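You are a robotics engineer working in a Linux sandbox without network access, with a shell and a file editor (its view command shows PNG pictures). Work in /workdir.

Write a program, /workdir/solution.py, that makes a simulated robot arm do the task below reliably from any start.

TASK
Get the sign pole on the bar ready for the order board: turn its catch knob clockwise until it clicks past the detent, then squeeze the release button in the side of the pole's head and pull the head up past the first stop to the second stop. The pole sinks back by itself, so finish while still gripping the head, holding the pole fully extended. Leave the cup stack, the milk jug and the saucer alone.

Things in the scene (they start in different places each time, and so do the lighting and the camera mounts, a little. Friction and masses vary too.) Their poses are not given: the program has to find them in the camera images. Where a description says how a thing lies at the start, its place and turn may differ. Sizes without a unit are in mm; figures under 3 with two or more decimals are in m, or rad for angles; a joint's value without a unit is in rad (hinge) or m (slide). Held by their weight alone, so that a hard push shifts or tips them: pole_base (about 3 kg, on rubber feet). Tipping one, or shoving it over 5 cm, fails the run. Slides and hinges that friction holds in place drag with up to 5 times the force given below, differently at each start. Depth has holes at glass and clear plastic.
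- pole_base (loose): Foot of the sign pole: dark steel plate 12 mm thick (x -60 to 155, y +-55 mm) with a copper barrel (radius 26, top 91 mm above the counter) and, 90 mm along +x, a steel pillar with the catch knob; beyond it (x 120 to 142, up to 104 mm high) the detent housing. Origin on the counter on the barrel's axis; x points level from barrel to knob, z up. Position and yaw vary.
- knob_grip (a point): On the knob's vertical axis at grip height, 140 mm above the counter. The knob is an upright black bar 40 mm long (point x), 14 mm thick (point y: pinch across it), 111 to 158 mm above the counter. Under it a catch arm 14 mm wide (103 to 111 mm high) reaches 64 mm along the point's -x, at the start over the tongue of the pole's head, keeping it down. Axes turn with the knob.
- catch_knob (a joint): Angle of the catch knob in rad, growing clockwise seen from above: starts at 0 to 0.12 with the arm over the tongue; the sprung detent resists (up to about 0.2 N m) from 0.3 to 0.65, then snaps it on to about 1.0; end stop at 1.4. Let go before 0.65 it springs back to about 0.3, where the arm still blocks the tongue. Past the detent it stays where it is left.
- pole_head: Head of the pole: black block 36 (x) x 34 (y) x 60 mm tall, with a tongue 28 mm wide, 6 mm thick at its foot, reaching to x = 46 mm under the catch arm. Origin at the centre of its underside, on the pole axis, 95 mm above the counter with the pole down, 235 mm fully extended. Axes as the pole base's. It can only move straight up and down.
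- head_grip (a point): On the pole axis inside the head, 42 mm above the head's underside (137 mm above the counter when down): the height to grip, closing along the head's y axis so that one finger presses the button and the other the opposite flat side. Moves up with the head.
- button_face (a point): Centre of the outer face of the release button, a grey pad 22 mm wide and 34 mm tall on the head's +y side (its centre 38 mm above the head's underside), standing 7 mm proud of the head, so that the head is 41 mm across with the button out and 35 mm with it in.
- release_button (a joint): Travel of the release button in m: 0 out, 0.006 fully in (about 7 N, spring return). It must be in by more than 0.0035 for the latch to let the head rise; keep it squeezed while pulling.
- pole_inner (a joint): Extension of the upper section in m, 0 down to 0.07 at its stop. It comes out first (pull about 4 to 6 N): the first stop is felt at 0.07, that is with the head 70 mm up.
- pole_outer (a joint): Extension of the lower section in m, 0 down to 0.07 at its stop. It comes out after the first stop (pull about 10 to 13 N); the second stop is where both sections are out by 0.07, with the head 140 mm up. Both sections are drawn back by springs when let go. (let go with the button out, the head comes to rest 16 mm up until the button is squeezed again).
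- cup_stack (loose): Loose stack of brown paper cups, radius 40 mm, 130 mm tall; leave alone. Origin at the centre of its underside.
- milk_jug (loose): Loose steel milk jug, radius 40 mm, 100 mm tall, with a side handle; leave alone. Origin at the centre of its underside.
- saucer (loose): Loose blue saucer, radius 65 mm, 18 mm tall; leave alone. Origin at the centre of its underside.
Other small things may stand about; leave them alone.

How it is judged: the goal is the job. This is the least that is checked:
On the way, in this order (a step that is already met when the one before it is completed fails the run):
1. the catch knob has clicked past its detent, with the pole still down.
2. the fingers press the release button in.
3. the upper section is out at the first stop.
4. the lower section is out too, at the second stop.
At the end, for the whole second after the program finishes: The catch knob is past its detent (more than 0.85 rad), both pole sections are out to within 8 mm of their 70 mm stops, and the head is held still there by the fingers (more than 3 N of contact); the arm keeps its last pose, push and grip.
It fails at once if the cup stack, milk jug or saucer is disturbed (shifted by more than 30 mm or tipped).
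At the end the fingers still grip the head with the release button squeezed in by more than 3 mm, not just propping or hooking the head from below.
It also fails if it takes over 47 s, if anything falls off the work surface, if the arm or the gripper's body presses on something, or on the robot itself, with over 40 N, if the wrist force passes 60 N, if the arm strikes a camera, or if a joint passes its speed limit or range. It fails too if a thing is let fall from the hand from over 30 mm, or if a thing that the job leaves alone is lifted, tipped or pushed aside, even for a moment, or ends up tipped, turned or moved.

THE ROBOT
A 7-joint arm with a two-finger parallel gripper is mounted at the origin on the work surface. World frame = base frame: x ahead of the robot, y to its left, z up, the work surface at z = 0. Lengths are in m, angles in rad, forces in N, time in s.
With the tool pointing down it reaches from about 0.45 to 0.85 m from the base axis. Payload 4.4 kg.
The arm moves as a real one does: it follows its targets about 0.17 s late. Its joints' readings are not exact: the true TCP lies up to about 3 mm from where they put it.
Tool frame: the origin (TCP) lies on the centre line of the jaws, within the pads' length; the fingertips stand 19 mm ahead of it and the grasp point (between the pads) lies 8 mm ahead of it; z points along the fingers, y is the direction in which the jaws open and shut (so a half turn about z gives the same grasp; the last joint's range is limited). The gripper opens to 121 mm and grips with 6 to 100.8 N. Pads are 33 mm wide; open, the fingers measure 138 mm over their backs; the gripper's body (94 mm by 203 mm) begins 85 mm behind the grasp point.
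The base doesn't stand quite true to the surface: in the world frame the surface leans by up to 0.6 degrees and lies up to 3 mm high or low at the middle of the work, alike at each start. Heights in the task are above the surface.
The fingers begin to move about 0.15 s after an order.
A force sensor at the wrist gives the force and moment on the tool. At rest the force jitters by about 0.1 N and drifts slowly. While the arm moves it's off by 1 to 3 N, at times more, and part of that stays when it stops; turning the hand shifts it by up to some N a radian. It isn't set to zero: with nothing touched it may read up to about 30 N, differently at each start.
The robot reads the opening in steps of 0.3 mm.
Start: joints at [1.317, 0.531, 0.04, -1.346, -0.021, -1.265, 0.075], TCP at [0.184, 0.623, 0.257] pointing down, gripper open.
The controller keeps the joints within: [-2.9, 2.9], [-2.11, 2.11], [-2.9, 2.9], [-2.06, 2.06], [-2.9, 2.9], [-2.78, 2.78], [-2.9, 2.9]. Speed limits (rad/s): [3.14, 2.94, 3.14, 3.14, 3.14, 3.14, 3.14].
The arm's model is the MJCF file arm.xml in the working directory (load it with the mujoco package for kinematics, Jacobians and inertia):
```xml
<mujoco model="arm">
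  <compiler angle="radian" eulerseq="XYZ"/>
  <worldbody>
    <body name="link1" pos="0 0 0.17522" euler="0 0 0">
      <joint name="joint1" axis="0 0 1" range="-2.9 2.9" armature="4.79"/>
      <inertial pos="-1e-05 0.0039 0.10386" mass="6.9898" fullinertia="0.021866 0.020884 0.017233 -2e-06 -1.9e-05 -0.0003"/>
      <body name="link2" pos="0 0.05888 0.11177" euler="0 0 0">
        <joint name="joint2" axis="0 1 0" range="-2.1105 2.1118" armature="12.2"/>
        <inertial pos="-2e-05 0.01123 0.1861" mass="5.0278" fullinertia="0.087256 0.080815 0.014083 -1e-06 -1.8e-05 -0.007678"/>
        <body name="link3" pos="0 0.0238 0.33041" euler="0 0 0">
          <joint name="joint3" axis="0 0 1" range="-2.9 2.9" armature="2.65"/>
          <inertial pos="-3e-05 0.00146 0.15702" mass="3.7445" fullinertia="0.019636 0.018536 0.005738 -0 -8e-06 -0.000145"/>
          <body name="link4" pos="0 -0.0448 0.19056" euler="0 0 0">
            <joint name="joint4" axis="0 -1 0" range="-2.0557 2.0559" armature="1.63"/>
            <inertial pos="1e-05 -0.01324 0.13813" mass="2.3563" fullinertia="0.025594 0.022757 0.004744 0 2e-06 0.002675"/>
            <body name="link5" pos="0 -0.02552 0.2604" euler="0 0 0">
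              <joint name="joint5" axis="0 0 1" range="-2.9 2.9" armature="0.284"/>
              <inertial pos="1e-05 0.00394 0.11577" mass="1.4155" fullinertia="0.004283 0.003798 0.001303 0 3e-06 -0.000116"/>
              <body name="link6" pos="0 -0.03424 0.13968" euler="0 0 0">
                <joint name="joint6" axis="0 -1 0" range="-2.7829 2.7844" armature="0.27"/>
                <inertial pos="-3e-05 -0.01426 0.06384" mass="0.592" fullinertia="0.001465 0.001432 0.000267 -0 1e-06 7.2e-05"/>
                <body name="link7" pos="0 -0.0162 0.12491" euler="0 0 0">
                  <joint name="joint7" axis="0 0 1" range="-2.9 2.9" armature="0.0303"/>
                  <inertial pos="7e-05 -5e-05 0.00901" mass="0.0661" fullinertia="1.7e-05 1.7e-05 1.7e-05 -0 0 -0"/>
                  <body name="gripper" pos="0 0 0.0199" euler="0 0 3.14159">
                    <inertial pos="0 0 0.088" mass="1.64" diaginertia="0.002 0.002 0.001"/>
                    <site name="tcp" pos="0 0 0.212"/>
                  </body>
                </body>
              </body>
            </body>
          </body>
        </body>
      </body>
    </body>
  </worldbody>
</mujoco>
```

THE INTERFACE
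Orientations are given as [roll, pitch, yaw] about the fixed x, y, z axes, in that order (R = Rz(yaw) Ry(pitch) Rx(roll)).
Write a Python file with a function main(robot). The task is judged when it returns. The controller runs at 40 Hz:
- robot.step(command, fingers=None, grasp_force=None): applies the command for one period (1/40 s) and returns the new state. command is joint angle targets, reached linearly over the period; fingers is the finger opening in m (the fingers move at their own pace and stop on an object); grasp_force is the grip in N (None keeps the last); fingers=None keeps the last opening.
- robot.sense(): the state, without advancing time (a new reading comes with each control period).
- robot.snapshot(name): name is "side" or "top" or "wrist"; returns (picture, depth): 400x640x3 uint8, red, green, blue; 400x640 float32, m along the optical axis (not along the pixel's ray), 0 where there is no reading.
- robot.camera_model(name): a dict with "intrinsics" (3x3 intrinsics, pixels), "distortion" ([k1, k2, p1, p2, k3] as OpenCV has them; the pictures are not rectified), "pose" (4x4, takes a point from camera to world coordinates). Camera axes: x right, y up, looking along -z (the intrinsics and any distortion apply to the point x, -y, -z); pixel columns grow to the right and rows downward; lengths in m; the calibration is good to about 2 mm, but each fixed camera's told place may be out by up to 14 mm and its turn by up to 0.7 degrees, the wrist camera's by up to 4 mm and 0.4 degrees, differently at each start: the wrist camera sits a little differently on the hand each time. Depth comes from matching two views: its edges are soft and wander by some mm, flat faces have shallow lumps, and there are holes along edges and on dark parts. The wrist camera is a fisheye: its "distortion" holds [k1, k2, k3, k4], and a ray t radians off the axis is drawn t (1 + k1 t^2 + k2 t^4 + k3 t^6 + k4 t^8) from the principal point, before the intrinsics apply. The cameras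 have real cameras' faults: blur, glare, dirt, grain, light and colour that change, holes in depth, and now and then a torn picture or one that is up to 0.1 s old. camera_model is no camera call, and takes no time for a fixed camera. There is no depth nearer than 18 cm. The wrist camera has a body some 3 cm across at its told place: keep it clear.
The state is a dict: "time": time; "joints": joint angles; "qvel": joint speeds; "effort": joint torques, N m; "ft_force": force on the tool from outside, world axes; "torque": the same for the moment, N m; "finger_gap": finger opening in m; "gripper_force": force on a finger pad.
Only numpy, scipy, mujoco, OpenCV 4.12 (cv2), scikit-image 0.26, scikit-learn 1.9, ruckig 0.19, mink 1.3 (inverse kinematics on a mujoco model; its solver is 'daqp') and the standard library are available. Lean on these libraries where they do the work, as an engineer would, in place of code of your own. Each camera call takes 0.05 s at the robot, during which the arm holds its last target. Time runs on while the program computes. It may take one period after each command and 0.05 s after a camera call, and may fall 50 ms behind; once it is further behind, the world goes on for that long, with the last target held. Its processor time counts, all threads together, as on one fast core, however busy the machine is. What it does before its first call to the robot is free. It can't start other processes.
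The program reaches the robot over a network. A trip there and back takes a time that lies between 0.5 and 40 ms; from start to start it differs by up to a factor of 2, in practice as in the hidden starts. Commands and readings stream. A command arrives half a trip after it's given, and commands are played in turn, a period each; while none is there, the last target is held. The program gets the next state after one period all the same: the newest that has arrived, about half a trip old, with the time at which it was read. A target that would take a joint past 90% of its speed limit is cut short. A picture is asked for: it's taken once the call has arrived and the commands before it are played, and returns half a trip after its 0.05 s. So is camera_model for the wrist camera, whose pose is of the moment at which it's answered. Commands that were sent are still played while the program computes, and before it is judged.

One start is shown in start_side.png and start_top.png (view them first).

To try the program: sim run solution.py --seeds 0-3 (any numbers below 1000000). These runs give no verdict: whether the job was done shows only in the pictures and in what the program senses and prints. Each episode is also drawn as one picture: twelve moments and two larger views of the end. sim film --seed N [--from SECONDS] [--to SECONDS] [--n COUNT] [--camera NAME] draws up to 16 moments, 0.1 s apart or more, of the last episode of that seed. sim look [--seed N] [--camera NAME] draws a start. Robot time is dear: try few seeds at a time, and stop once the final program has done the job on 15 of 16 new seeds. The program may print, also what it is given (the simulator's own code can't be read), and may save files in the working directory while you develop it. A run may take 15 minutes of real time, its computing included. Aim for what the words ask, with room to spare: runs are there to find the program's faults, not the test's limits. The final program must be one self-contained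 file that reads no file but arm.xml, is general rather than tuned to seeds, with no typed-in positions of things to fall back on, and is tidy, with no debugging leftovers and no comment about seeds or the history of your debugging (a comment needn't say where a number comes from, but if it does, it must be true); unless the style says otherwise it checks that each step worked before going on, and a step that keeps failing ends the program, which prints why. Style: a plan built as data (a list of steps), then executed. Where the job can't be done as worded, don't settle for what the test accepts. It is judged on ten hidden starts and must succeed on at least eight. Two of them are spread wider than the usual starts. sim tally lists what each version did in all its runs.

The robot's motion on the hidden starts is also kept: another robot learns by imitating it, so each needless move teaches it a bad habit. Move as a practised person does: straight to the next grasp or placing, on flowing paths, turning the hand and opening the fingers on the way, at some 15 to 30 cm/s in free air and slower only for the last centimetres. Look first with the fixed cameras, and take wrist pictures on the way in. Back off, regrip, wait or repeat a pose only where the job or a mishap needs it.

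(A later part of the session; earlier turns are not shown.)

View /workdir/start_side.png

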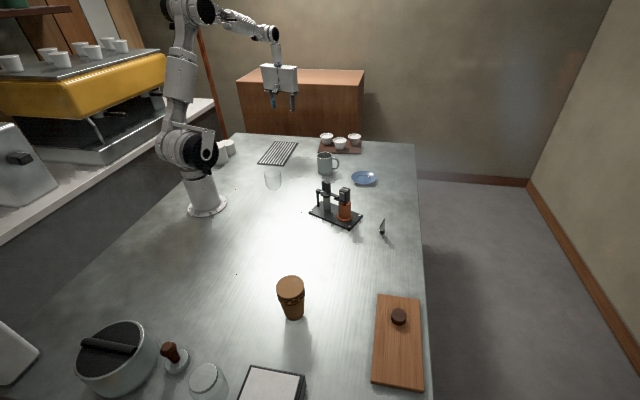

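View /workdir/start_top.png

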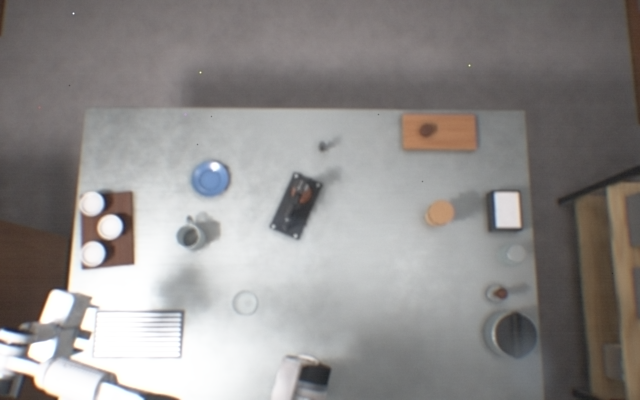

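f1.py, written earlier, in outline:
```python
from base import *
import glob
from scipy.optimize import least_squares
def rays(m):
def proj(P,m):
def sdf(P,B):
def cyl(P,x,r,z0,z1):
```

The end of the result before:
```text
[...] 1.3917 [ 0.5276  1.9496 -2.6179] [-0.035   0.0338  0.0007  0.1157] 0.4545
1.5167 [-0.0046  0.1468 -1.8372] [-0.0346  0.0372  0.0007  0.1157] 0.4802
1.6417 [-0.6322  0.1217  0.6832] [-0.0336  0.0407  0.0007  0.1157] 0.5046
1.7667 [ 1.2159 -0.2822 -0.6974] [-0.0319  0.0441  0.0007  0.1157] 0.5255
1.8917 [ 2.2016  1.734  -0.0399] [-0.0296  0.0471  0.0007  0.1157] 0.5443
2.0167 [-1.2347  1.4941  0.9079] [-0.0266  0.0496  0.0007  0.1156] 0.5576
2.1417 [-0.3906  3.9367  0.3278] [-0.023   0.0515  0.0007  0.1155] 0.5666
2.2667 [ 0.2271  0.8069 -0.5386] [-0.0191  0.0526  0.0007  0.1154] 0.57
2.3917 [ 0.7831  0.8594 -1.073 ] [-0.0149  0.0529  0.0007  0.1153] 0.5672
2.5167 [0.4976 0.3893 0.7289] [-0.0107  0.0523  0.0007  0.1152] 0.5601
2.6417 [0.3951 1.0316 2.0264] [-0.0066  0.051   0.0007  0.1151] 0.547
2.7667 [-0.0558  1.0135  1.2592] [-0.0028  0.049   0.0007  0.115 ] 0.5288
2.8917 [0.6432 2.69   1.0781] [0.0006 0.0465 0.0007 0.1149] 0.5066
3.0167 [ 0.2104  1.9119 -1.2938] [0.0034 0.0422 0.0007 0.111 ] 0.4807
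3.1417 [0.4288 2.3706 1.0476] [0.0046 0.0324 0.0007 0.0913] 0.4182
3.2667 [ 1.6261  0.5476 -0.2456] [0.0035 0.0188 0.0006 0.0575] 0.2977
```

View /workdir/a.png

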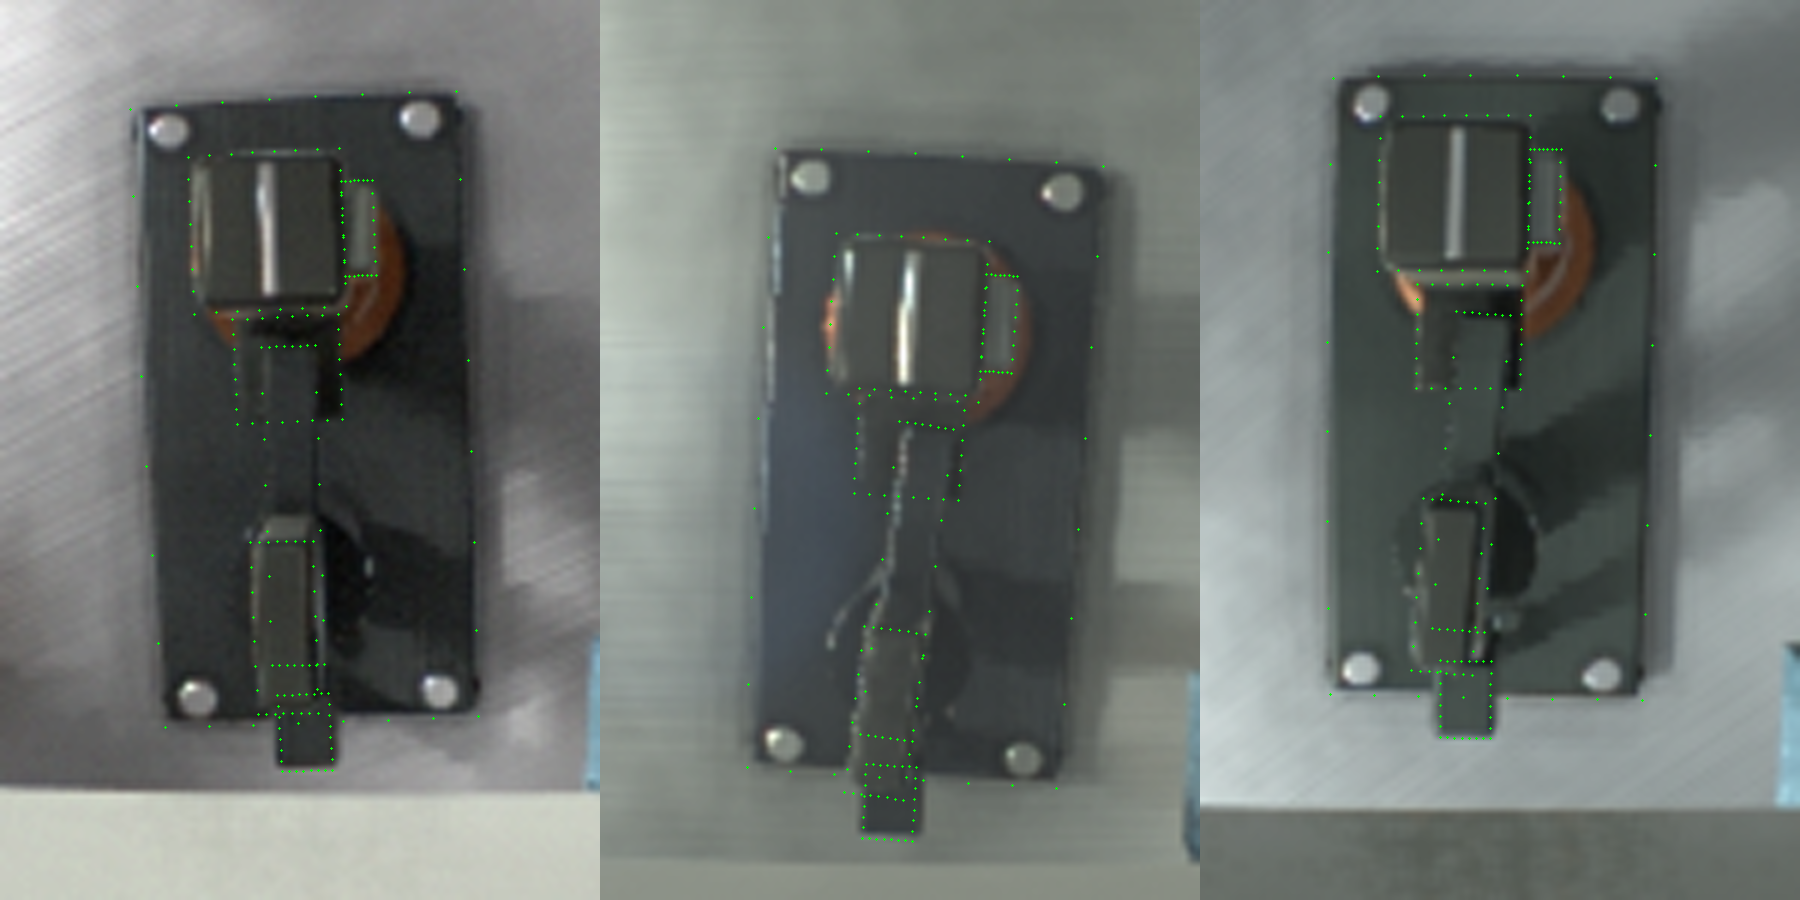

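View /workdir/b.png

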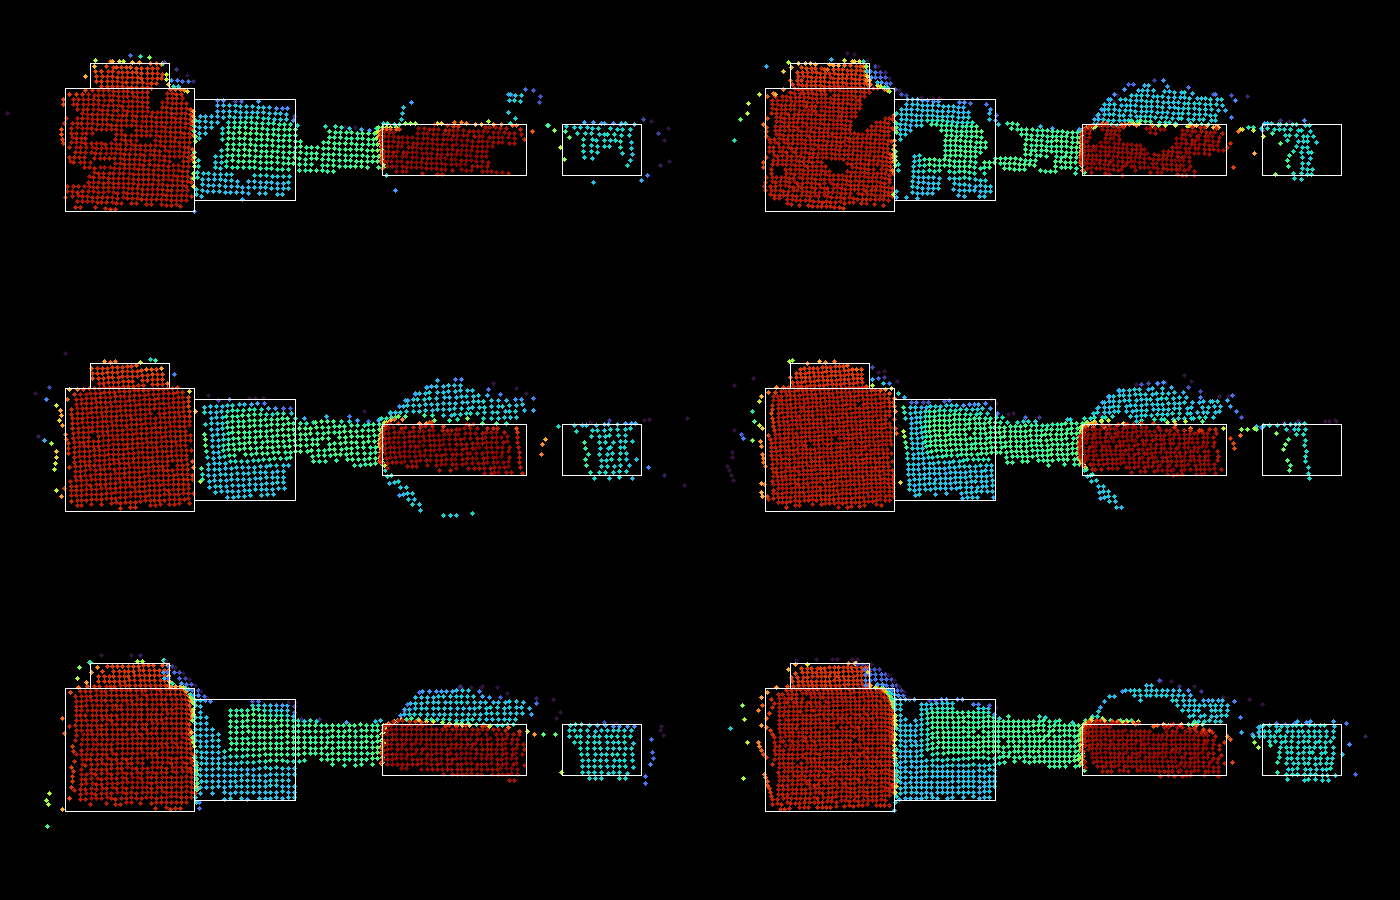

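```bash
cd /workdir; cat > f2.py <<'E'
from f1 import *
rows=[]
for f in sorted(glob.glob('d2/*.pkl')):
    d=pickle.load(open(f,'rb'));R=rays(d['w'][0][1]);r=[]
    for k in range(4):
        (im,dep),m,T=d['w'][k];ok=dep>0;z=dep[ok];C=np.linalg.inv(T)@m['pose']
        P=np.stack([R[ok][:,0]*z,-R[ok][:,1]*z,-z],1)@C[:3,:3].T+C[:3,3]
        P=P[(P[:,2]<.035)&(abs(P[:,0])<.04)&(abs(abs(P[:,1])-.06)<.03)]*1e3
        l=P[(P[:,1]<0)&(P[:,2]<14)&(P[:,0]<10)];rr=P[(P[:,1]>0)&(P[:,2]<14)&(P[:,0]<12)]
        print(C[:3,3],len(l),np.median(l[:,1])+60.5,len(rr),np.median(rr[:,1])-60.5 if len(rr) else 0, np.percentile(P[(P[:,1]<0)&(P[:,2]>0)&(P[:,2]<14),0],[90,98]), np.percentile(P[(P[:,1]<0)&(P[:,0]<10),2],[90,98]))
        if k%2==0:
            v=np.zeros((400,900,3),'u1')
            for p in P:
                c=(0,255,0) if p[1]<0 else (0,128,255)
                cv2.circle(v,(int(200+p[0]*7),int(150+p[2]*7)),1,c,-1)
                cv2.circle(v,(int(550+(200 if p[1]>0 else 0)+(p[1]-60.5*np.sign(p[1]))*7),int(150+p[2]*7)),1,c,-1)
            cv2.rectangle(v,(200-115,0),(200+115,150+133),(255,255,255))
            for x in(550,750):cv2.line(v,(x,0),(x,283),(255,255,255))
            r.append(v)
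    rows.append(np.hstack(r))
cv2.imwrite('a.png',np.vstack(rows))
E
python f2.py
```

View /workdir/a.png

```text
[ 0.0652  0.0221 -0.1917] 146 1.0057873107436137 0 0 [19.1765 19.5956] [16.3445 25.0996]
[ 0.0652  0.0221 -0.1917] 148 0.9468884018485255 0 0 [19.3988 19.86  ] [14.8626 25.68  ]
[ 0.0652  0.0221 -0.1917] 147 0.9713007938091707 0 0 [19.2038 19.7592] [14.027  26.3288]
[ 0.0652  0.0221 -0.1917] 149 0.9793206323909232 0 0 [19.2151 19.9777] [13.7269 20.3931]
[ 0.0652  0.0221 -0.1917] 298 1.3519477097572974 33 0.7806694448564144 [13.2528 14.3201] [11.5282 24.6072]
[ 0.0652  0.0221 -0.1917] 296 1.3218015469223303 29 0.6343005340179104 [13.3195 14.0855] [12.3943 24.0901]
[ 0.0652  0.0221 -0.1917] 293 1.1823154381992893 28 0.7105347492378655 [13.5186 14.2441] [12.0759 20.027 ]
[ 0.0652  0.0221 -0.1917] 299 1.3773403915805247 27 0.6708312193853843 [13.7118 14.3754] [11.7089 23.8442]
[ 0.0652  0.0221 -0.1917] 183 0.02722717651720785 0 0 [16.8536 17.5145] [15.0628 24.0906]
[ 0.0652  0.0221 -0.1917] 184 0.15388963040999215 1 12.128098785605886 [16.6629 17.424 ] [15.0994 21.0375]
[ 0.0652  0.0221 -0.1917] 184 -0.0733607118708619 0 0 [16.4561 17.3025] [15.7076 25.2186]
[ 0.0652  0.0221 -0.1917] 189 0.16765521621269386 0 0 [16.6008 17.1967] [14.7043 23.7522]
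```

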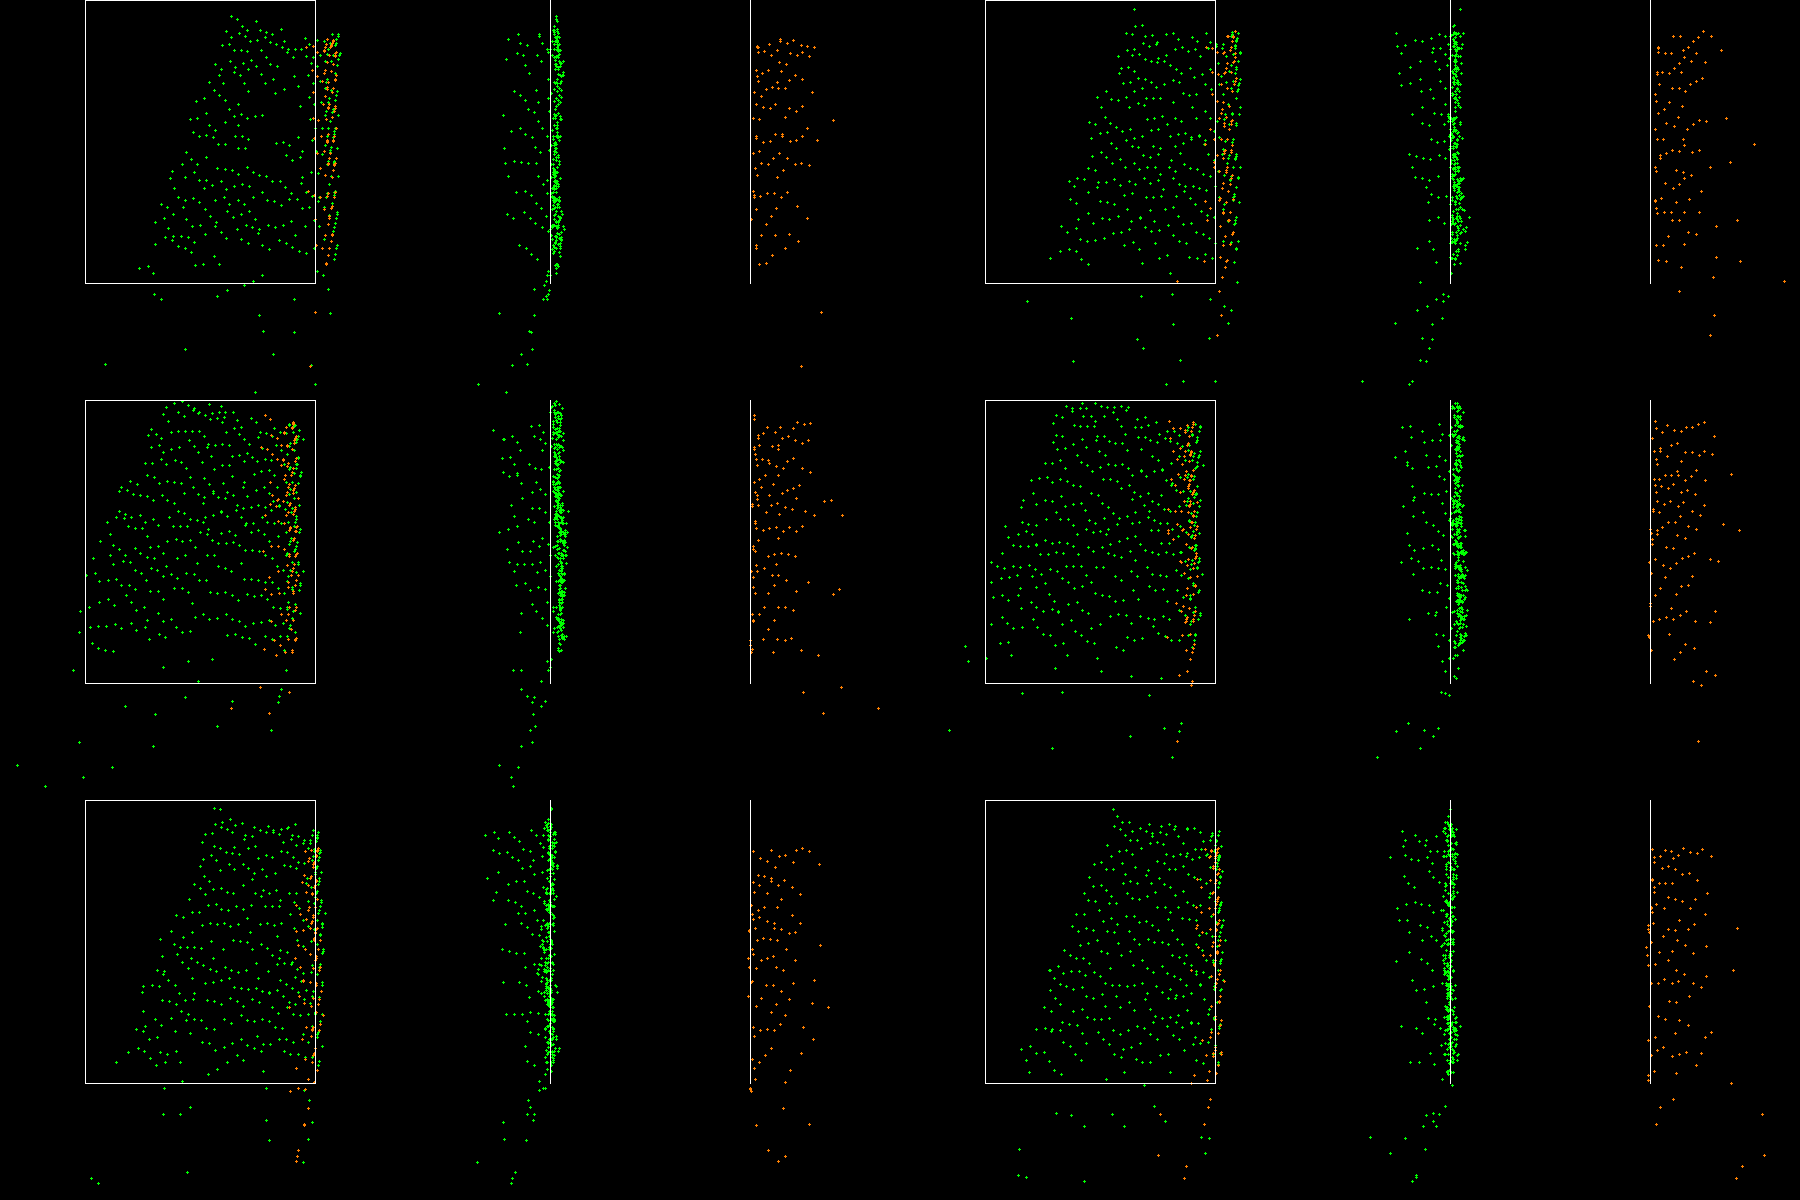

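```bash
cd /workdir; cat > solution.py <<'E'
"""Ready the sign pole: turn the catch knob past its detent, squeeze the head, pull the pole fully out.

The fixed cameras find the pole's stand roughly; one wrist picture on the way in places it exactly.
A hand pose is (x, y, z, yaw) of the TCP with the tool pointing down. The job is the list PLAN.
"""
from collections import deque
from dataclasses import dataclass, field
from typing import Callable

import cv2
import mink
import mujoco
import numpy as np
import ruckig
from scipy.interpolate import BPoly
from scipy.optimize import least_squares
from scipy.spatial.transform import Rotation

DT = 1 / 40

# The hand.
GRASP_AHEAD = 0.008
PAD_HALF_WIDTH = 0.0165
WRIST_RANGE = 2.8
TURN_LEVER = 0.15  # m of path that one radian of hand turn counts for

# The stand, in its own frame. Boxes are (x0, x1, y0, y1, z0, z1), cylinders (x, radius, z0, z1).
KNOB_X = 0.090
KNOB_GRIP = (KNOB_X, 0.0, 0.140)
HEAD_GRIP = (0.0, 0.0005, 0.137)  # midway between the flat side and the pressed button
PLATE = np.array([[-60, 155, -55, 55, 0, 12]]) / 1000
FIXED_BOXES = np.array([[-18, 18, -17, 17, 95, 155],  # head
                        [-11, 11, 17, 24, 116, 150],  # button
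                        [18, 46, -14, 14, 95, 101],  # tongue
                        [120, 142, -7, 7, 12, 104]]) / 1000  # detent housing
KNOB_BOXES = np.array([[-20, 20, -7, 7, 111, 158],  # bar, about the knob's axis
                       [-64, 20, -7, 7, 103, 111]]) / 1000  # catch arm
CYLINDERS = np.array([[0, 26, 12, 91],  # barrel
                      [90, 22, 90, 102]]) / 1000  # top of the pillar
KNOB_START = 0.06
KNOB_WIDTH = 0.014
HEAD_WIDTH = 0.035  # with the button in
STROKE = 0.140


class StepFailed(Exception):
    """A step did not do what it should."""


def require(condition, reason):
    if not condition:
        raise StepFailed(reason)


def wrap(angle):
    return (angle + np.pi) % (2 * np.pi) - np.pi


def rot_z(angle):
    c, s = np.cos(angle), np.sin(angle)
    return np.array([[c, -s, 0.0], [s, c, 0.0], [0.0, 0.0, 1.0]])


# ---------------------------------------------------------------- perception

@dataclass
class Stand:
    """Pose of the pole's base in the world, and the angle of its knob."""
    origin: np.ndarray
    axes: np.ndarray
    knob: float = KNOB_START

    @property
    def yaw(self):
        return np.arctan2(self.axes[1, 0], self.axes[0, 0])

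    def to_world(self, points):
        return np.asarray(points) @ self.axes.T + self.origin

    def to_local(self, points):
        return (points - self.origin) @ self.axes


def solid_distance(points, knob):
    """Signed distance from points in the stand's frame to what rises above its plate."""
    def from_overshoot(over):
        return (np.linalg.norm(np.maximum(over, 0), axis=2) + np.minimum(over.max(axis=2), 0)).min(axis=1)

    def to_boxes(p, boxes):
        return from_overshoot(np.maximum(boxes[:, 0::2] - p[:, None], p[:, None] - boxes[:, 1::2]))

    x, y, z = points.T[:, :, None]
    centre, radius, bottom, top = CYLINDERS.T
    cylinders = np.stack([np.hypot(x - centre, y) - radius, np.maximum(bottom - z, z - top)], axis=2)
    return np.min([to_boxes(points, FIXED_BOXES),
                   to_boxes((points - [KNOB_X, 0, 0]) @ rot_z(-knob), KNOB_BOXES),
                   from_overshoot(cylinders)], axis=0)


def point_cloud(depth, camera, fisheye=False):
    """World points of the valid pixels of a depth picture."""
    rows, cols = np.nonzero(depth)
    require(len(rows) > 1000, "the depth picture is empty")
    pixels = np.column_stack([cols, rows]).astype(float)[:, None]
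    undistort = cv2.fisheye.undistortPoints if fisheye else cv2.undistortPoints
    rays = undistort(pixels, camera["intrinsics"], camera["distortion"])[:, 0]
    points = np.column_stack([rays[:, 0], -rays[:, 1], -np.ones(len(rays))]) * depth[rows, cols, None]
    return points @ camera["pose"][:3, :3].T + camera["pose"][:3, 3]


def fit_counter(points, tolerances):
    """(a, b, c) of the plane z = a x + b y + c that most of the points lie on."""
    points = points[np.abs(points[:, 2]) < 0.06][::5]
    require(len(points) > 100, "the counter is not in view")
    basis = np.column_stack([points[:, :2], np.ones(len(points))])
    plane = np.array([0.0, 0.0, np.median(points[:, 2])])
    for tolerance in tolerances:
        near = np.abs(points[:, 2] - basis @ plane) < tolerance
        plane = np.linalg.lstsq(basis[near], points[near, 2], rcond=None)[0]
    return plane


class StandFinder:
    """Matches the stand's height profile, at every yaw, against a fixed camera's height map."""
    CELL = 0.006
    HALF = 28
    REACH = (0.25, 1.0)
    YAWS = np.radians(np.arange(0, 360, 5))

    def __init__(self):
        ticks = np.arange(-self.HALF, self.HALF + 1) * self.CELL
        grid = np.stack(np.meshgrid(ticks, ticks, indexing="ij"), axis=-1)
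        boxes = np.vstack([PLATE, FIXED_BOXES, KNOB_BOXES + [KNOB_X, KNOB_X, 0, 0, 0, 0]])
        margin = self.CELL / 3
        profiles = []
        for yaw in self.YAWS:
            x, y = np.moveaxis(grid @ rot_z(yaw)[:2, :2], -1, 0)
            layers = [top * ((x > x0 - margin) & (x < x1 + margin) & (y > y0 - margin) & (y < y1 + margin))
                      for x0, x1, y0, y1, _, top in boxes]
            layers += [top * (np.hypot(x - centre, y) < radius) for centre, radius, _, top in CYLINDERS]
            height = np.max(layers, axis=0)
            profiles.append((cv2.GaussianBlur(height, (0, 0), 0.6) * (height > 0)).ravel())
        self.profiles = np.float32(profiles).T
        self.footprints = np.float32(self.profiles > 0)

    def scores(self, points):
        """Candidate places of the head, and their score per yaw: 1 is a perfect match, 0 a bare counter."""
        radius = np.hypot(points[:, 0], points[:, 1])
        points = points[(radius > self.REACH[0]) & (radius < self.REACH[1]) & (points[:, 0] > 0)
                        & (np.abs(points[:, 2] - 0.08) < 0.14)]
        plane = fit_counter(points, (0.03, 0.015, 0.008, 0.008))
        middle = int(self.REACH[1] / self.CELL) + self.HALF + 2
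        cells = np.rint(points[:, :2] / self.CELL).astype(int) + middle
        heights = np.zeros((2 * middle, 2 * middle), np.float32)
        np.maximum.at(heights, tuple(cells.T), np.float32(points[:, 2] - points[:, :2] @ plane[:2] - plane[2]))
        tall = np.argwhere((heights > 0.125) & (heights < 0.18))
        windows = np.lib.stride_tricks.sliding_window_view(heights, (2 * self.HALF + 1,) * 2)
        patches = windows[tuple((tall - self.HALF).T)].reshape(len(tall), len(self.profiles))
        score = (2 * patches @ self.profiles - patches ** 2 @ self.footprints) / (self.profiles ** 2).sum(axis=0)
        return (tall - middle) * self.CELL, score

    def find(self, clouds):
        """The stand that the cameras agree on best, allowing for their being a few cm out."""
        views = [self.scores(points) for points in clouds]
        places = np.vstack([view[0] for view in views])
        require(len(places), "nothing as tall as the pole's head is on the counter")
        own = np.vstack([view[1] for view in views])
        total = own.copy()
        for i in np.argsort(-own.max(axis=1))[:60]:
            for where, score in views:
                total[i] += score[np.linalg.norm(where - places[i], axis=1) < 0.04].max(axis=0, initial=0.0)
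        i, j = np.unravel_index(total.argmax(), total.shape)
        require(own[i, j] > 0.4, f"nothing on the counter matches the stand (best score {own[i, j]:.2f})")
        return Stand(np.append(places[i], 0.0), rot_z(self.YAWS[j]))


def mount_error(points, hand, gap):
    """World shift of a wrist cloud that is due to the camera's mount, measured on a finger pad in it."""
    x, y, z = ((points - hand[:3, 3]) @ hand[:3, :3]).T
    pad = (np.abs(y + gap / 2) < 0.008) & (np.abs(x) < 0.03) & (z > -0.005) & (z < 0.013)
    if pad.sum() < 40:
        return np.zeros(3)
    edge = np.percentile(x[pad], 92)
    face = pad & (x < edge - 0.004)
    across = np.median(y[face]) + gap / 2 if face.sum() > 15 else 0.0
    return hand[:3, :3] @ np.clip([edge - PAD_HALF_WIDTH, across, 0.0], -0.006, 0.006)


def fit_stand(points, guess):
    """Fit the stand's shape to a wrist cloud. Returns the stand and the share of the points that it explains."""
    x, y, _ = (guess.to_local(points) - [KNOB_X / 2, 0, 0]).T
    around = (np.hypot(x, y) < 0.3) & ((np.abs(x) > 0.14) | (np.abs(y) > 0.085))
    plane = fit_counter(points[around], (0.015, 0.006, 0.003))
    lean = Rotation.align_vectors([[-plane[0], -plane[1], 1.0]], [[0.0, 0.0, 1.0]])[0].as_matrix()
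    level = Stand(np.append(guess.origin[:2], guess.origin[:2] @ plane[:2] + plane[2]), lean @ rot_z(guess.yaw))

    local = level.to_local(points[(np.abs(x) < 0.12) & (np.abs(y) < 0.06)])
    local = local[(local[:, 2] > 0.085) & (local[:, 2] < 0.17)]
    require(len(local) > 300, "the wrist camera sees too little of the stand")

    def residuals(p, sample):
        return solid_distance((sample - p[:3]) @ rot_z(p[3]), p[4])

    fit = np.array([0.0, 0.0, 0.0, 0.0, guess.knob])
    for sample, noise in ((local[::6], 0.004), (local[::2], 0.001)):
        fit = least_squares(residuals, fit, args=(sample,), loss="soft_l1", f_scale=noise,
                            x_scale=[1, 1, 1, 10, 20], ftol=1e-4, max_nfev=25).x
    explained = np.mean(np.abs(residuals(fit, local)) < 0.0025)
    return Stand(level.to_world(fit[:3]), level.axes @ rot_z(fit[3]), fit[4]), explained


# -------------------------------------------------------------------- motion

def bezier(poses):
    """Hand poses along the Bezier curve with these control poses."""
    return BPoly(np.array(poses)[:, None], [0, 1])(np.linspace(0, 1, 100))


def timed(path, speed, end_speed=0.0, acceleration=0.9):
    """One pose per period along a path, starting from rest, with limited jerk."""
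    along = np.append(0, np.cumsum(np.linalg.norm(np.diff(path, axis=0) * [1, 1, 1, TURN_LEVER], axis=1)))
    limits = ruckig.InputParameter(1)
    limits.target_position, limits.target_velocity = [along[-1]], [end_speed]
    limits.max_velocity, limits.max_acceleration, limits.max_jerk = [speed], [acceleration], [5.0]
    profile = ruckig.Trajectory(1)
    ruckig.Ruckig(1).calculate(limits, profile)
    count = max(1, int(np.ceil(profile.duration / DT)))
    marks = [profile.at_time(t)[0][0] for t in np.linspace(0, profile.duration, count + 1)[1:]]
    return np.column_stack([np.interp(marks, along, column) for column in path.T])


class Arm:
    """Streams hand poses to the robot and keeps its latest readings."""

    def __init__(self, robot):
        self.robot = robot
        model = mujoco.MjModel.from_xml_path("arm.xml")
        self.commanded, self.measured = mink.Configuration(model), mink.Configuration(model)
        self.reach = mink.FrameTask("tcp", "site", position_cost=1.0, orientation_cost=0.5)
        self.posture = mink.PostureTask(model, cost=[0, 0, 0.01, 0, 0, 0, 0])
        self.limits = [mink.ConfigurationLimit(model, min_distance_from_limits=0.02),
                       mink.VelocityLimit(model, {model.joint(i).name: 1.2 for i in range(model.njnt)})]
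        self.state = robot.sense()
        self.commanded.update(self.state["joints"])
        self.posture.set_target(self.state["joints"])
        hand = self.hand()
        self.target = np.append(hand[:3, 3], np.arctan2(hand[1, 0], hand[0, 0]))
        self.forces = deque([self.state["ft_force"]], maxlen=4)
        self.force_zero = self.state["ft_force"]

    def hand(self):
        """Measured tool frame, 4x4."""
        self.measured.update(self.state["joints"])
        return self.measured.get_transform_frame_to_world("tcp", "site").as_matrix()

    def force(self):
        """Smoothed outside force on the tool since the last tare."""
        return np.mean(self.forces, axis=0) - self.force_zero

    def tare(self):
        self.force_zero = np.mean(self.forces, axis=0)

    def wrist_angle(self, pose):
        """Angle of the last joint at a pose, closely enough to tell whether it is in range."""
        def swing(p):
            return np.arctan2(p[1], p[0]) - p[3]
        return self.commanded.q[6] + swing(pose) - swing(self.target)

    def send(self, pose, fingers=None, grip=None):
        rotation = mink.SO3.from_matrix(rot_z(pose[3]) @ np.diag([1.0, -1.0, -1.0]))
        self.reach.set_target(mink.SE3.from_rotation_and_translation(rotation, pose[:3]))
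        for _ in range(2):
            velocity = mink.solve_ik(self.commanded, [self.reach, self.posture], DT, "daqp",
                                     damping=1e-6, limits=self.limits)
            self.commanded.integrate_inplace(velocity, DT)
        self.target = np.array(pose)
        self.state = self.robot.step(self.commanded.q, fingers, grip)
        self.forces.append(self.state["ft_force"])

    def follow(self, path, speed, fingers=None, max_force=25.0):
        for pose in timed(path, speed):
            self.send(pose, fingers)
            require(np.linalg.norm(self.force()) < max_force, "the hand met something on its way")

    def hold_until(self, done, timeout, fingers=None, grip=None):
        for _ in range(round(timeout / DT)):
            self.send(self.target, fingers, grip)
            if done():
                return True
        return False

    def settle(self):
        self.hold_until(lambda: np.abs(self.state["qvel"]).max() < 0.012, 1.0)

    @property
    def gap(self):
        return self.state["finger_gap"]


# --------------------------------------------------------------------- steps

@dataclass
class Job:
    """What the steps share."""
    arm: Arm
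    finder: StandFinder
    stand: Stand = None
    hand_turn: float = 0.0  # hand yaw less stand yaw, an odd multiple of pi when the camera faces the head

    def pose(self, point, turn=0.0):
        """Hand pose that puts the grasp point on a point of the stand, turned clockwise by `turn`."""
        yaw = self.stand.yaw + self.hand_turn - turn
        yaw = self.arm.target[3] + wrap(yaw - self.arm.target[3])
        return np.append(self.stand.to_world(point) + [0, 0, GRASP_AHEAD], yaw)


def find_stand(job):
    robot = job.arm.robot
    clouds = [point_cloud(robot.snapshot(name)[1], robot.camera_model(name)) for name in ("top", "side")]
    job.stand = job.finder.find(clouds)


def fly_over(job, height, speed, knob_turn):
    arm = job.arm
    for job.hand_turn, x in ((np.pi, KNOB_X), (0.0, 0.0)):
        goal = job.pose((x, 0, height), KNOB_START)
        goal[3] += 2 * np.pi * np.round(arm.wrist_angle(goal) / (2 * np.pi))
        if -WRIST_RANGE + 0.2 < arm.wrist_angle(goal) < WRIST_RANGE - knob_turn:
            break
    start = arm.target
    path = bezier([start, goal])
    radii = np.linspace(np.hypot(*start[:2]), np.hypot(*goal[:2]), len(path))
    path[:, :2] *= (radii / np.hypot(path[:, 0], path[:, 1]))[:, None]
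    arm.follow(path, speed)


def measure_stand(job):
    arm = job.arm
    arm.settle()
    depth = arm.robot.snapshot("wrist")[1]
    camera = arm.robot.camera_model("wrist")
    arm.state = arm.robot.sense()
    points = point_cloud(depth, camera, fisheye=True)
    error = mount_error(points, arm.hand(), arm.gap)
    stand, explained = fit_stand(points - error, job.stand)
    print("fit", stand.origin, stand.yaw, stand.knob, explained, error)
    require(explained > 0.75, f"the stand's shape explains only {explained:.0%} of the wrist picture")
    job.stand = stand


def reach_knob(job, opening, speed):
    arm = job.arm
    goal = job.pose(KNOB_GRIP, job.stand.knob)
    above = goal + [0, 0, 0.06, 0]
    arm.tare()
    arm.follow(bezier([arm.target, above, above, goal]), speed, fingers=opening)


def grip(job, width, force):
    arm = job.arm
    arm.hold_until(lambda: False, 0.8, 0.0, force)
    require(abs(arm.gap - width) < 0.002, f"the fingers closed to {arm.gap * 1000:.1f} mm, not {width * 1000:.0f}")


def turn_knob(job, angle, speed):
    arm = job.arm
    arm.follow(bezier([arm.target, job.pose(KNOB_GRIP, angle)]), speed * TURN_LEVER)
    arm.hold_until(lambda: False, 0.5)


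def reach_head(job, opening, speed):
    arm = job.arm
    require(arm.hold_until(lambda: arm.gap > 0.04, 1.0, opening), "the fingers did not open")
    arm.follow(bezier([arm.target, job.pose(KNOB_GRIP, 0.3), job.pose((0.07, 0, 0.14)), job.pose(HEAD_GRIP)]), speed)


def pull(job, speed):
    arm = job.arm
    up = np.append(job.stand.axes[:, 2], 0)
    arm.follow(bezier([arm.target, arm.target + up * 0.134]), speed)
    for _ in range(60):
        arm.send(arm.target + up * 0.006 * DT)
        if arm.force()[2] < -22:
            break
    arm.hold_until(lambda: False, 1.0)


@dataclass
class Step:
    name: str
    action: Callable
    args: dict = field(default_factory=dict)


PLAN = [
    Step("find the stand", find_stand),
    Step("fly over the stand", fly_over, dict(height=0.225, speed=0.3, knob_turn=1.1)),
    Step("measure the stand", measure_stand),
    Step("reach the knob", reach_knob, dict(opening=0.034, speed=0.18)),
    Step("pinch the knob", grip, dict(width=KNOB_WIDTH, force=20)),
    Step("turn the knob", turn_knob, dict(angle=1.1, speed=1.2)),
    Step("reach the head", reach_head, dict(opening=0.07, speed=0.2)),
    Step("squeeze the head", grip, dict(width=HEAD_WIDTH, force=45)),
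    Step("pull", pull, dict(speed=0.15)),
]


def main(robot):
    finder = StandFinder()
    job = Job(Arm(robot), finder)
    for step in PLAN:
        step.action(job, **step.args)
E
cat > wrap.py <<'E'


import pickle as _p, os as _o
_main = main
class _Rec:
    def __init__(s, r): s.r=r; s.log=[]; s.pics=[]; s.tag=''
    def sense(s): return s.r.sense()
    def step(s,q,f=None,g=None):
        st=s.r.step(q,f,g); s.log.append(dict(st,cmd=np.array(q),tag=s.tag)); return st
    def snapshot(s,n):
        o=s.r.snapshot(n); s.pics.append([n,o,None,s.r.sense()]); return o
    def camera_model(s,n):
        o=s.r.camera_model(n)
        if s.pics and s.pics[-1][0]==n: s.pics[-1][2]=o
        return o
def main(robot):
    rec=_Rec(robot)
    def tagged(st):
        a=st.action
        def f(*x,**k):
            rec.tag=st.name; return a(*x,**k)
        st.action=f
    for st in PLAN: tagged(st)
    try: _main(rec)
    finally:
        _o.makedirs('runs',exist_ok=True)
        n='runs/%05d.pkl'%(abs(rec.pics[0][2]['pose'][:3,3]@[7e5,3e5,1e5])%1e5)
        _p.dump((rec.log,rec.pics),open(n,'wb')); print(n)
E
cat > plot.py <<'E'
import sys,pickle,numpy as np,mujoco,matplotlib;matplotlib.use('Agg');import matplotlib.pyplot as plt
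m=mujoco.MjModel.from_xml_path('arm.xml');d=mujoco.MjData(m)
def fk(q):
    d.qpos[:]=q;mujoco.mj_kinematics(m,d);R=d.site_xmat[0].reshape(3,3);return np.r_[d.site_xpos[0],np.arctan2(R[1,0],R[0,0])]
fs=sys.argv[1:];fig,ax=plt.subplots(5,len(fs),figsize=(9*len(fs) if len(fs)<3 else 20,13),squeeze=False,sharex='col')
for c,f in enumerate(fs):
    L,_=pickle.load(open(f,'rb'));L=[l for l in L if 'fly' not in l['tag']];t=np.array([l['time'] for l in L]);G=lambda k:np.array([l[k] for l in L])
    P=np.array([fk(q) for q in G('joints')]);C=np.array([fk(q) for q in G('cmd')]);F=G('ft_force');M=G('torque');i0=[i for i,l in enumerate(L) if 'knob' in l['tag']][0];F=F-F[i0];M=M-M[i0]
    y=np.unwrap(P[:,3]);Fx=F[:,0]*np.cos(y)+F[:,1]*np.sin(y);Fy=-F[:,0]*np.sin(y)+F[:,1]*np.cos(y)
    ax[0,c].plot(t,np.c_[Fx,Fy,F[:,2]]);ax[0,c].set_title(f+' F hand x,y,z')
    ax[1,c].plot(t,M[:,2],t,G('effort')[:,6]);ax[1,c].set_title('Mz, effort7')
    ax[2,c].plot(t,G('finger_gap')*1e3,t,G('gripper_force'),t,(y[i0]-y)*50)
    ax[3,c].plot(t,P[:,2]*1e3,t,C[:,2]*1e3)
    ax[4,c].plot(t,(P-C)[:,:3]*1e3);ax[4,c].set_ylim(-4,4)
    for a in ax[:,c]:
        a.grid()
        for i in range(1,len(L)):
            if L[i]['tag']!=L[i-1]['tag']:a.axvline(t[i],c='k',lw=.5)
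plt.tight_layout();plt.savefig('a.png',dpi=90)
E
python -c "import matplotlib" ; cat > off.py <<'E'
import solution as S,pickle,glob,time,numpy as np
np.set_printoptions(precision=4,suppress=True)
t=time.time();F=S.StandFinder();print(time.time()-t)
for f in sorted(glob.glob('d2/*.pkl')):
    d=pickle.load(open(f,'rb'));t=time.time();g=F.find([S.point_cloud(d[n][1],d[n+'_m']) for n in('top','side')]);print(g.origin,g.yaw,time.time()-t)
    for (im,dep),m,T in d['w'][:4]:
        t=time.time();P=S.point_cloud(dep,m,True);t1=time.time()-t;e=S.mount_error(P,T,.121);s,x=S.fit_stand(P,g);print('  ',e,s.to_world([S.HEAD_GRIP,S.KNOB_GRIP]).ravel(),round(s.yaw,3),round(s.knob,3),round(x,2),round(t1,3),round(time.time()-t,3))
E
OMP_NUM_THREADS=1 python off.py
```

```text
0.04357457160949707
[0.522 0.192 0.   ] 2.705260340591211 0.17976164817810059
   [ 0.0021 -0.002  -0.    ] [0.5239 0.1899 0.1357 0.4409 0.2247 0.1389] 2.751 0.021 0.98 0.018 0.109
   [ 0.0023 -0.0019 -0.    ] [0.524  0.1897 0.1357 0.441  0.2245 0.1389] 2.75 0.013 0.98 0.018 0.088
   [ 0.0021 -0.002   0.    ] [0.524  0.1903 0.1357 0.4409 0.2248 0.139 ] 2.754 0.013 0.97 0.015 0.117
   [ 0.0022 -0.0021  0.    ] [0.5237 0.1901 0.1357 0.4407 0.2248 0.139 ] 2.751 -0.004 0.98 0.016 0.153
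[0.546 0.066 0.   ] 3.0543261909900767 0.1756434440612793
   [-0.0029 -0.0016  0.    ] [0.5292 0.0617 0.1375 0.4395 0.0683 0.1409] 3.075 0.072 0.97 0.021 0.113
   [-0.003  -0.0016  0.    ] [0.5289 0.0619 0.1375 0.4391 0.0677 0.1409] 3.082 0.075 0.97 0.016 0.124
   [-0.0028 -0.0013 -0.    ] [0.5293 0.0623 0.1373 0.4394 0.0679 0.1407] 3.085 0.084 0.97 0.019 0.14
   [-0.0026 -0.0015 -0.    ] [0.5293 0.0618 0.1373 0.4395 0.0674 0.1408] 3.085 0.078 0.97 0.017 0.121
[ 0.618 -0.072  0.   ] 2.530727415391778 0.11943602561950684
   [ 0.0006 -0.0004 -0.    ] [ 0.6285 -0.0771  0.133   0.556  -0.0238  0.1366] 2.513 0.073 0.98 0.014 0.089
   [ 0.0002 -0.0004 -0.    ] [ 0.6287 -0.0768  0.133   0.5562 -0.0236  0.1366] 2.515 0.078 0.98 0.014 0.089
   [ 0.0005 -0.0003  0.    ] [ 0.6286 -0.0775  0.133   0.5564 -0.0236  0.1366] 2.506 0.061 0.99 0.014 0.168
   [ 0.0002 -0.0005  0.    ] [ 0.6292 -0.0767  0.1331  0.5566 -0.0235  0.1367] 2.515 0.088 0.98 0.019 0.178
Traceback (most recent call last):
  File "<string>", line 1, in <module>
    import matplotlib
ModuleNotFoundError: No module named 'matplotlib'
```

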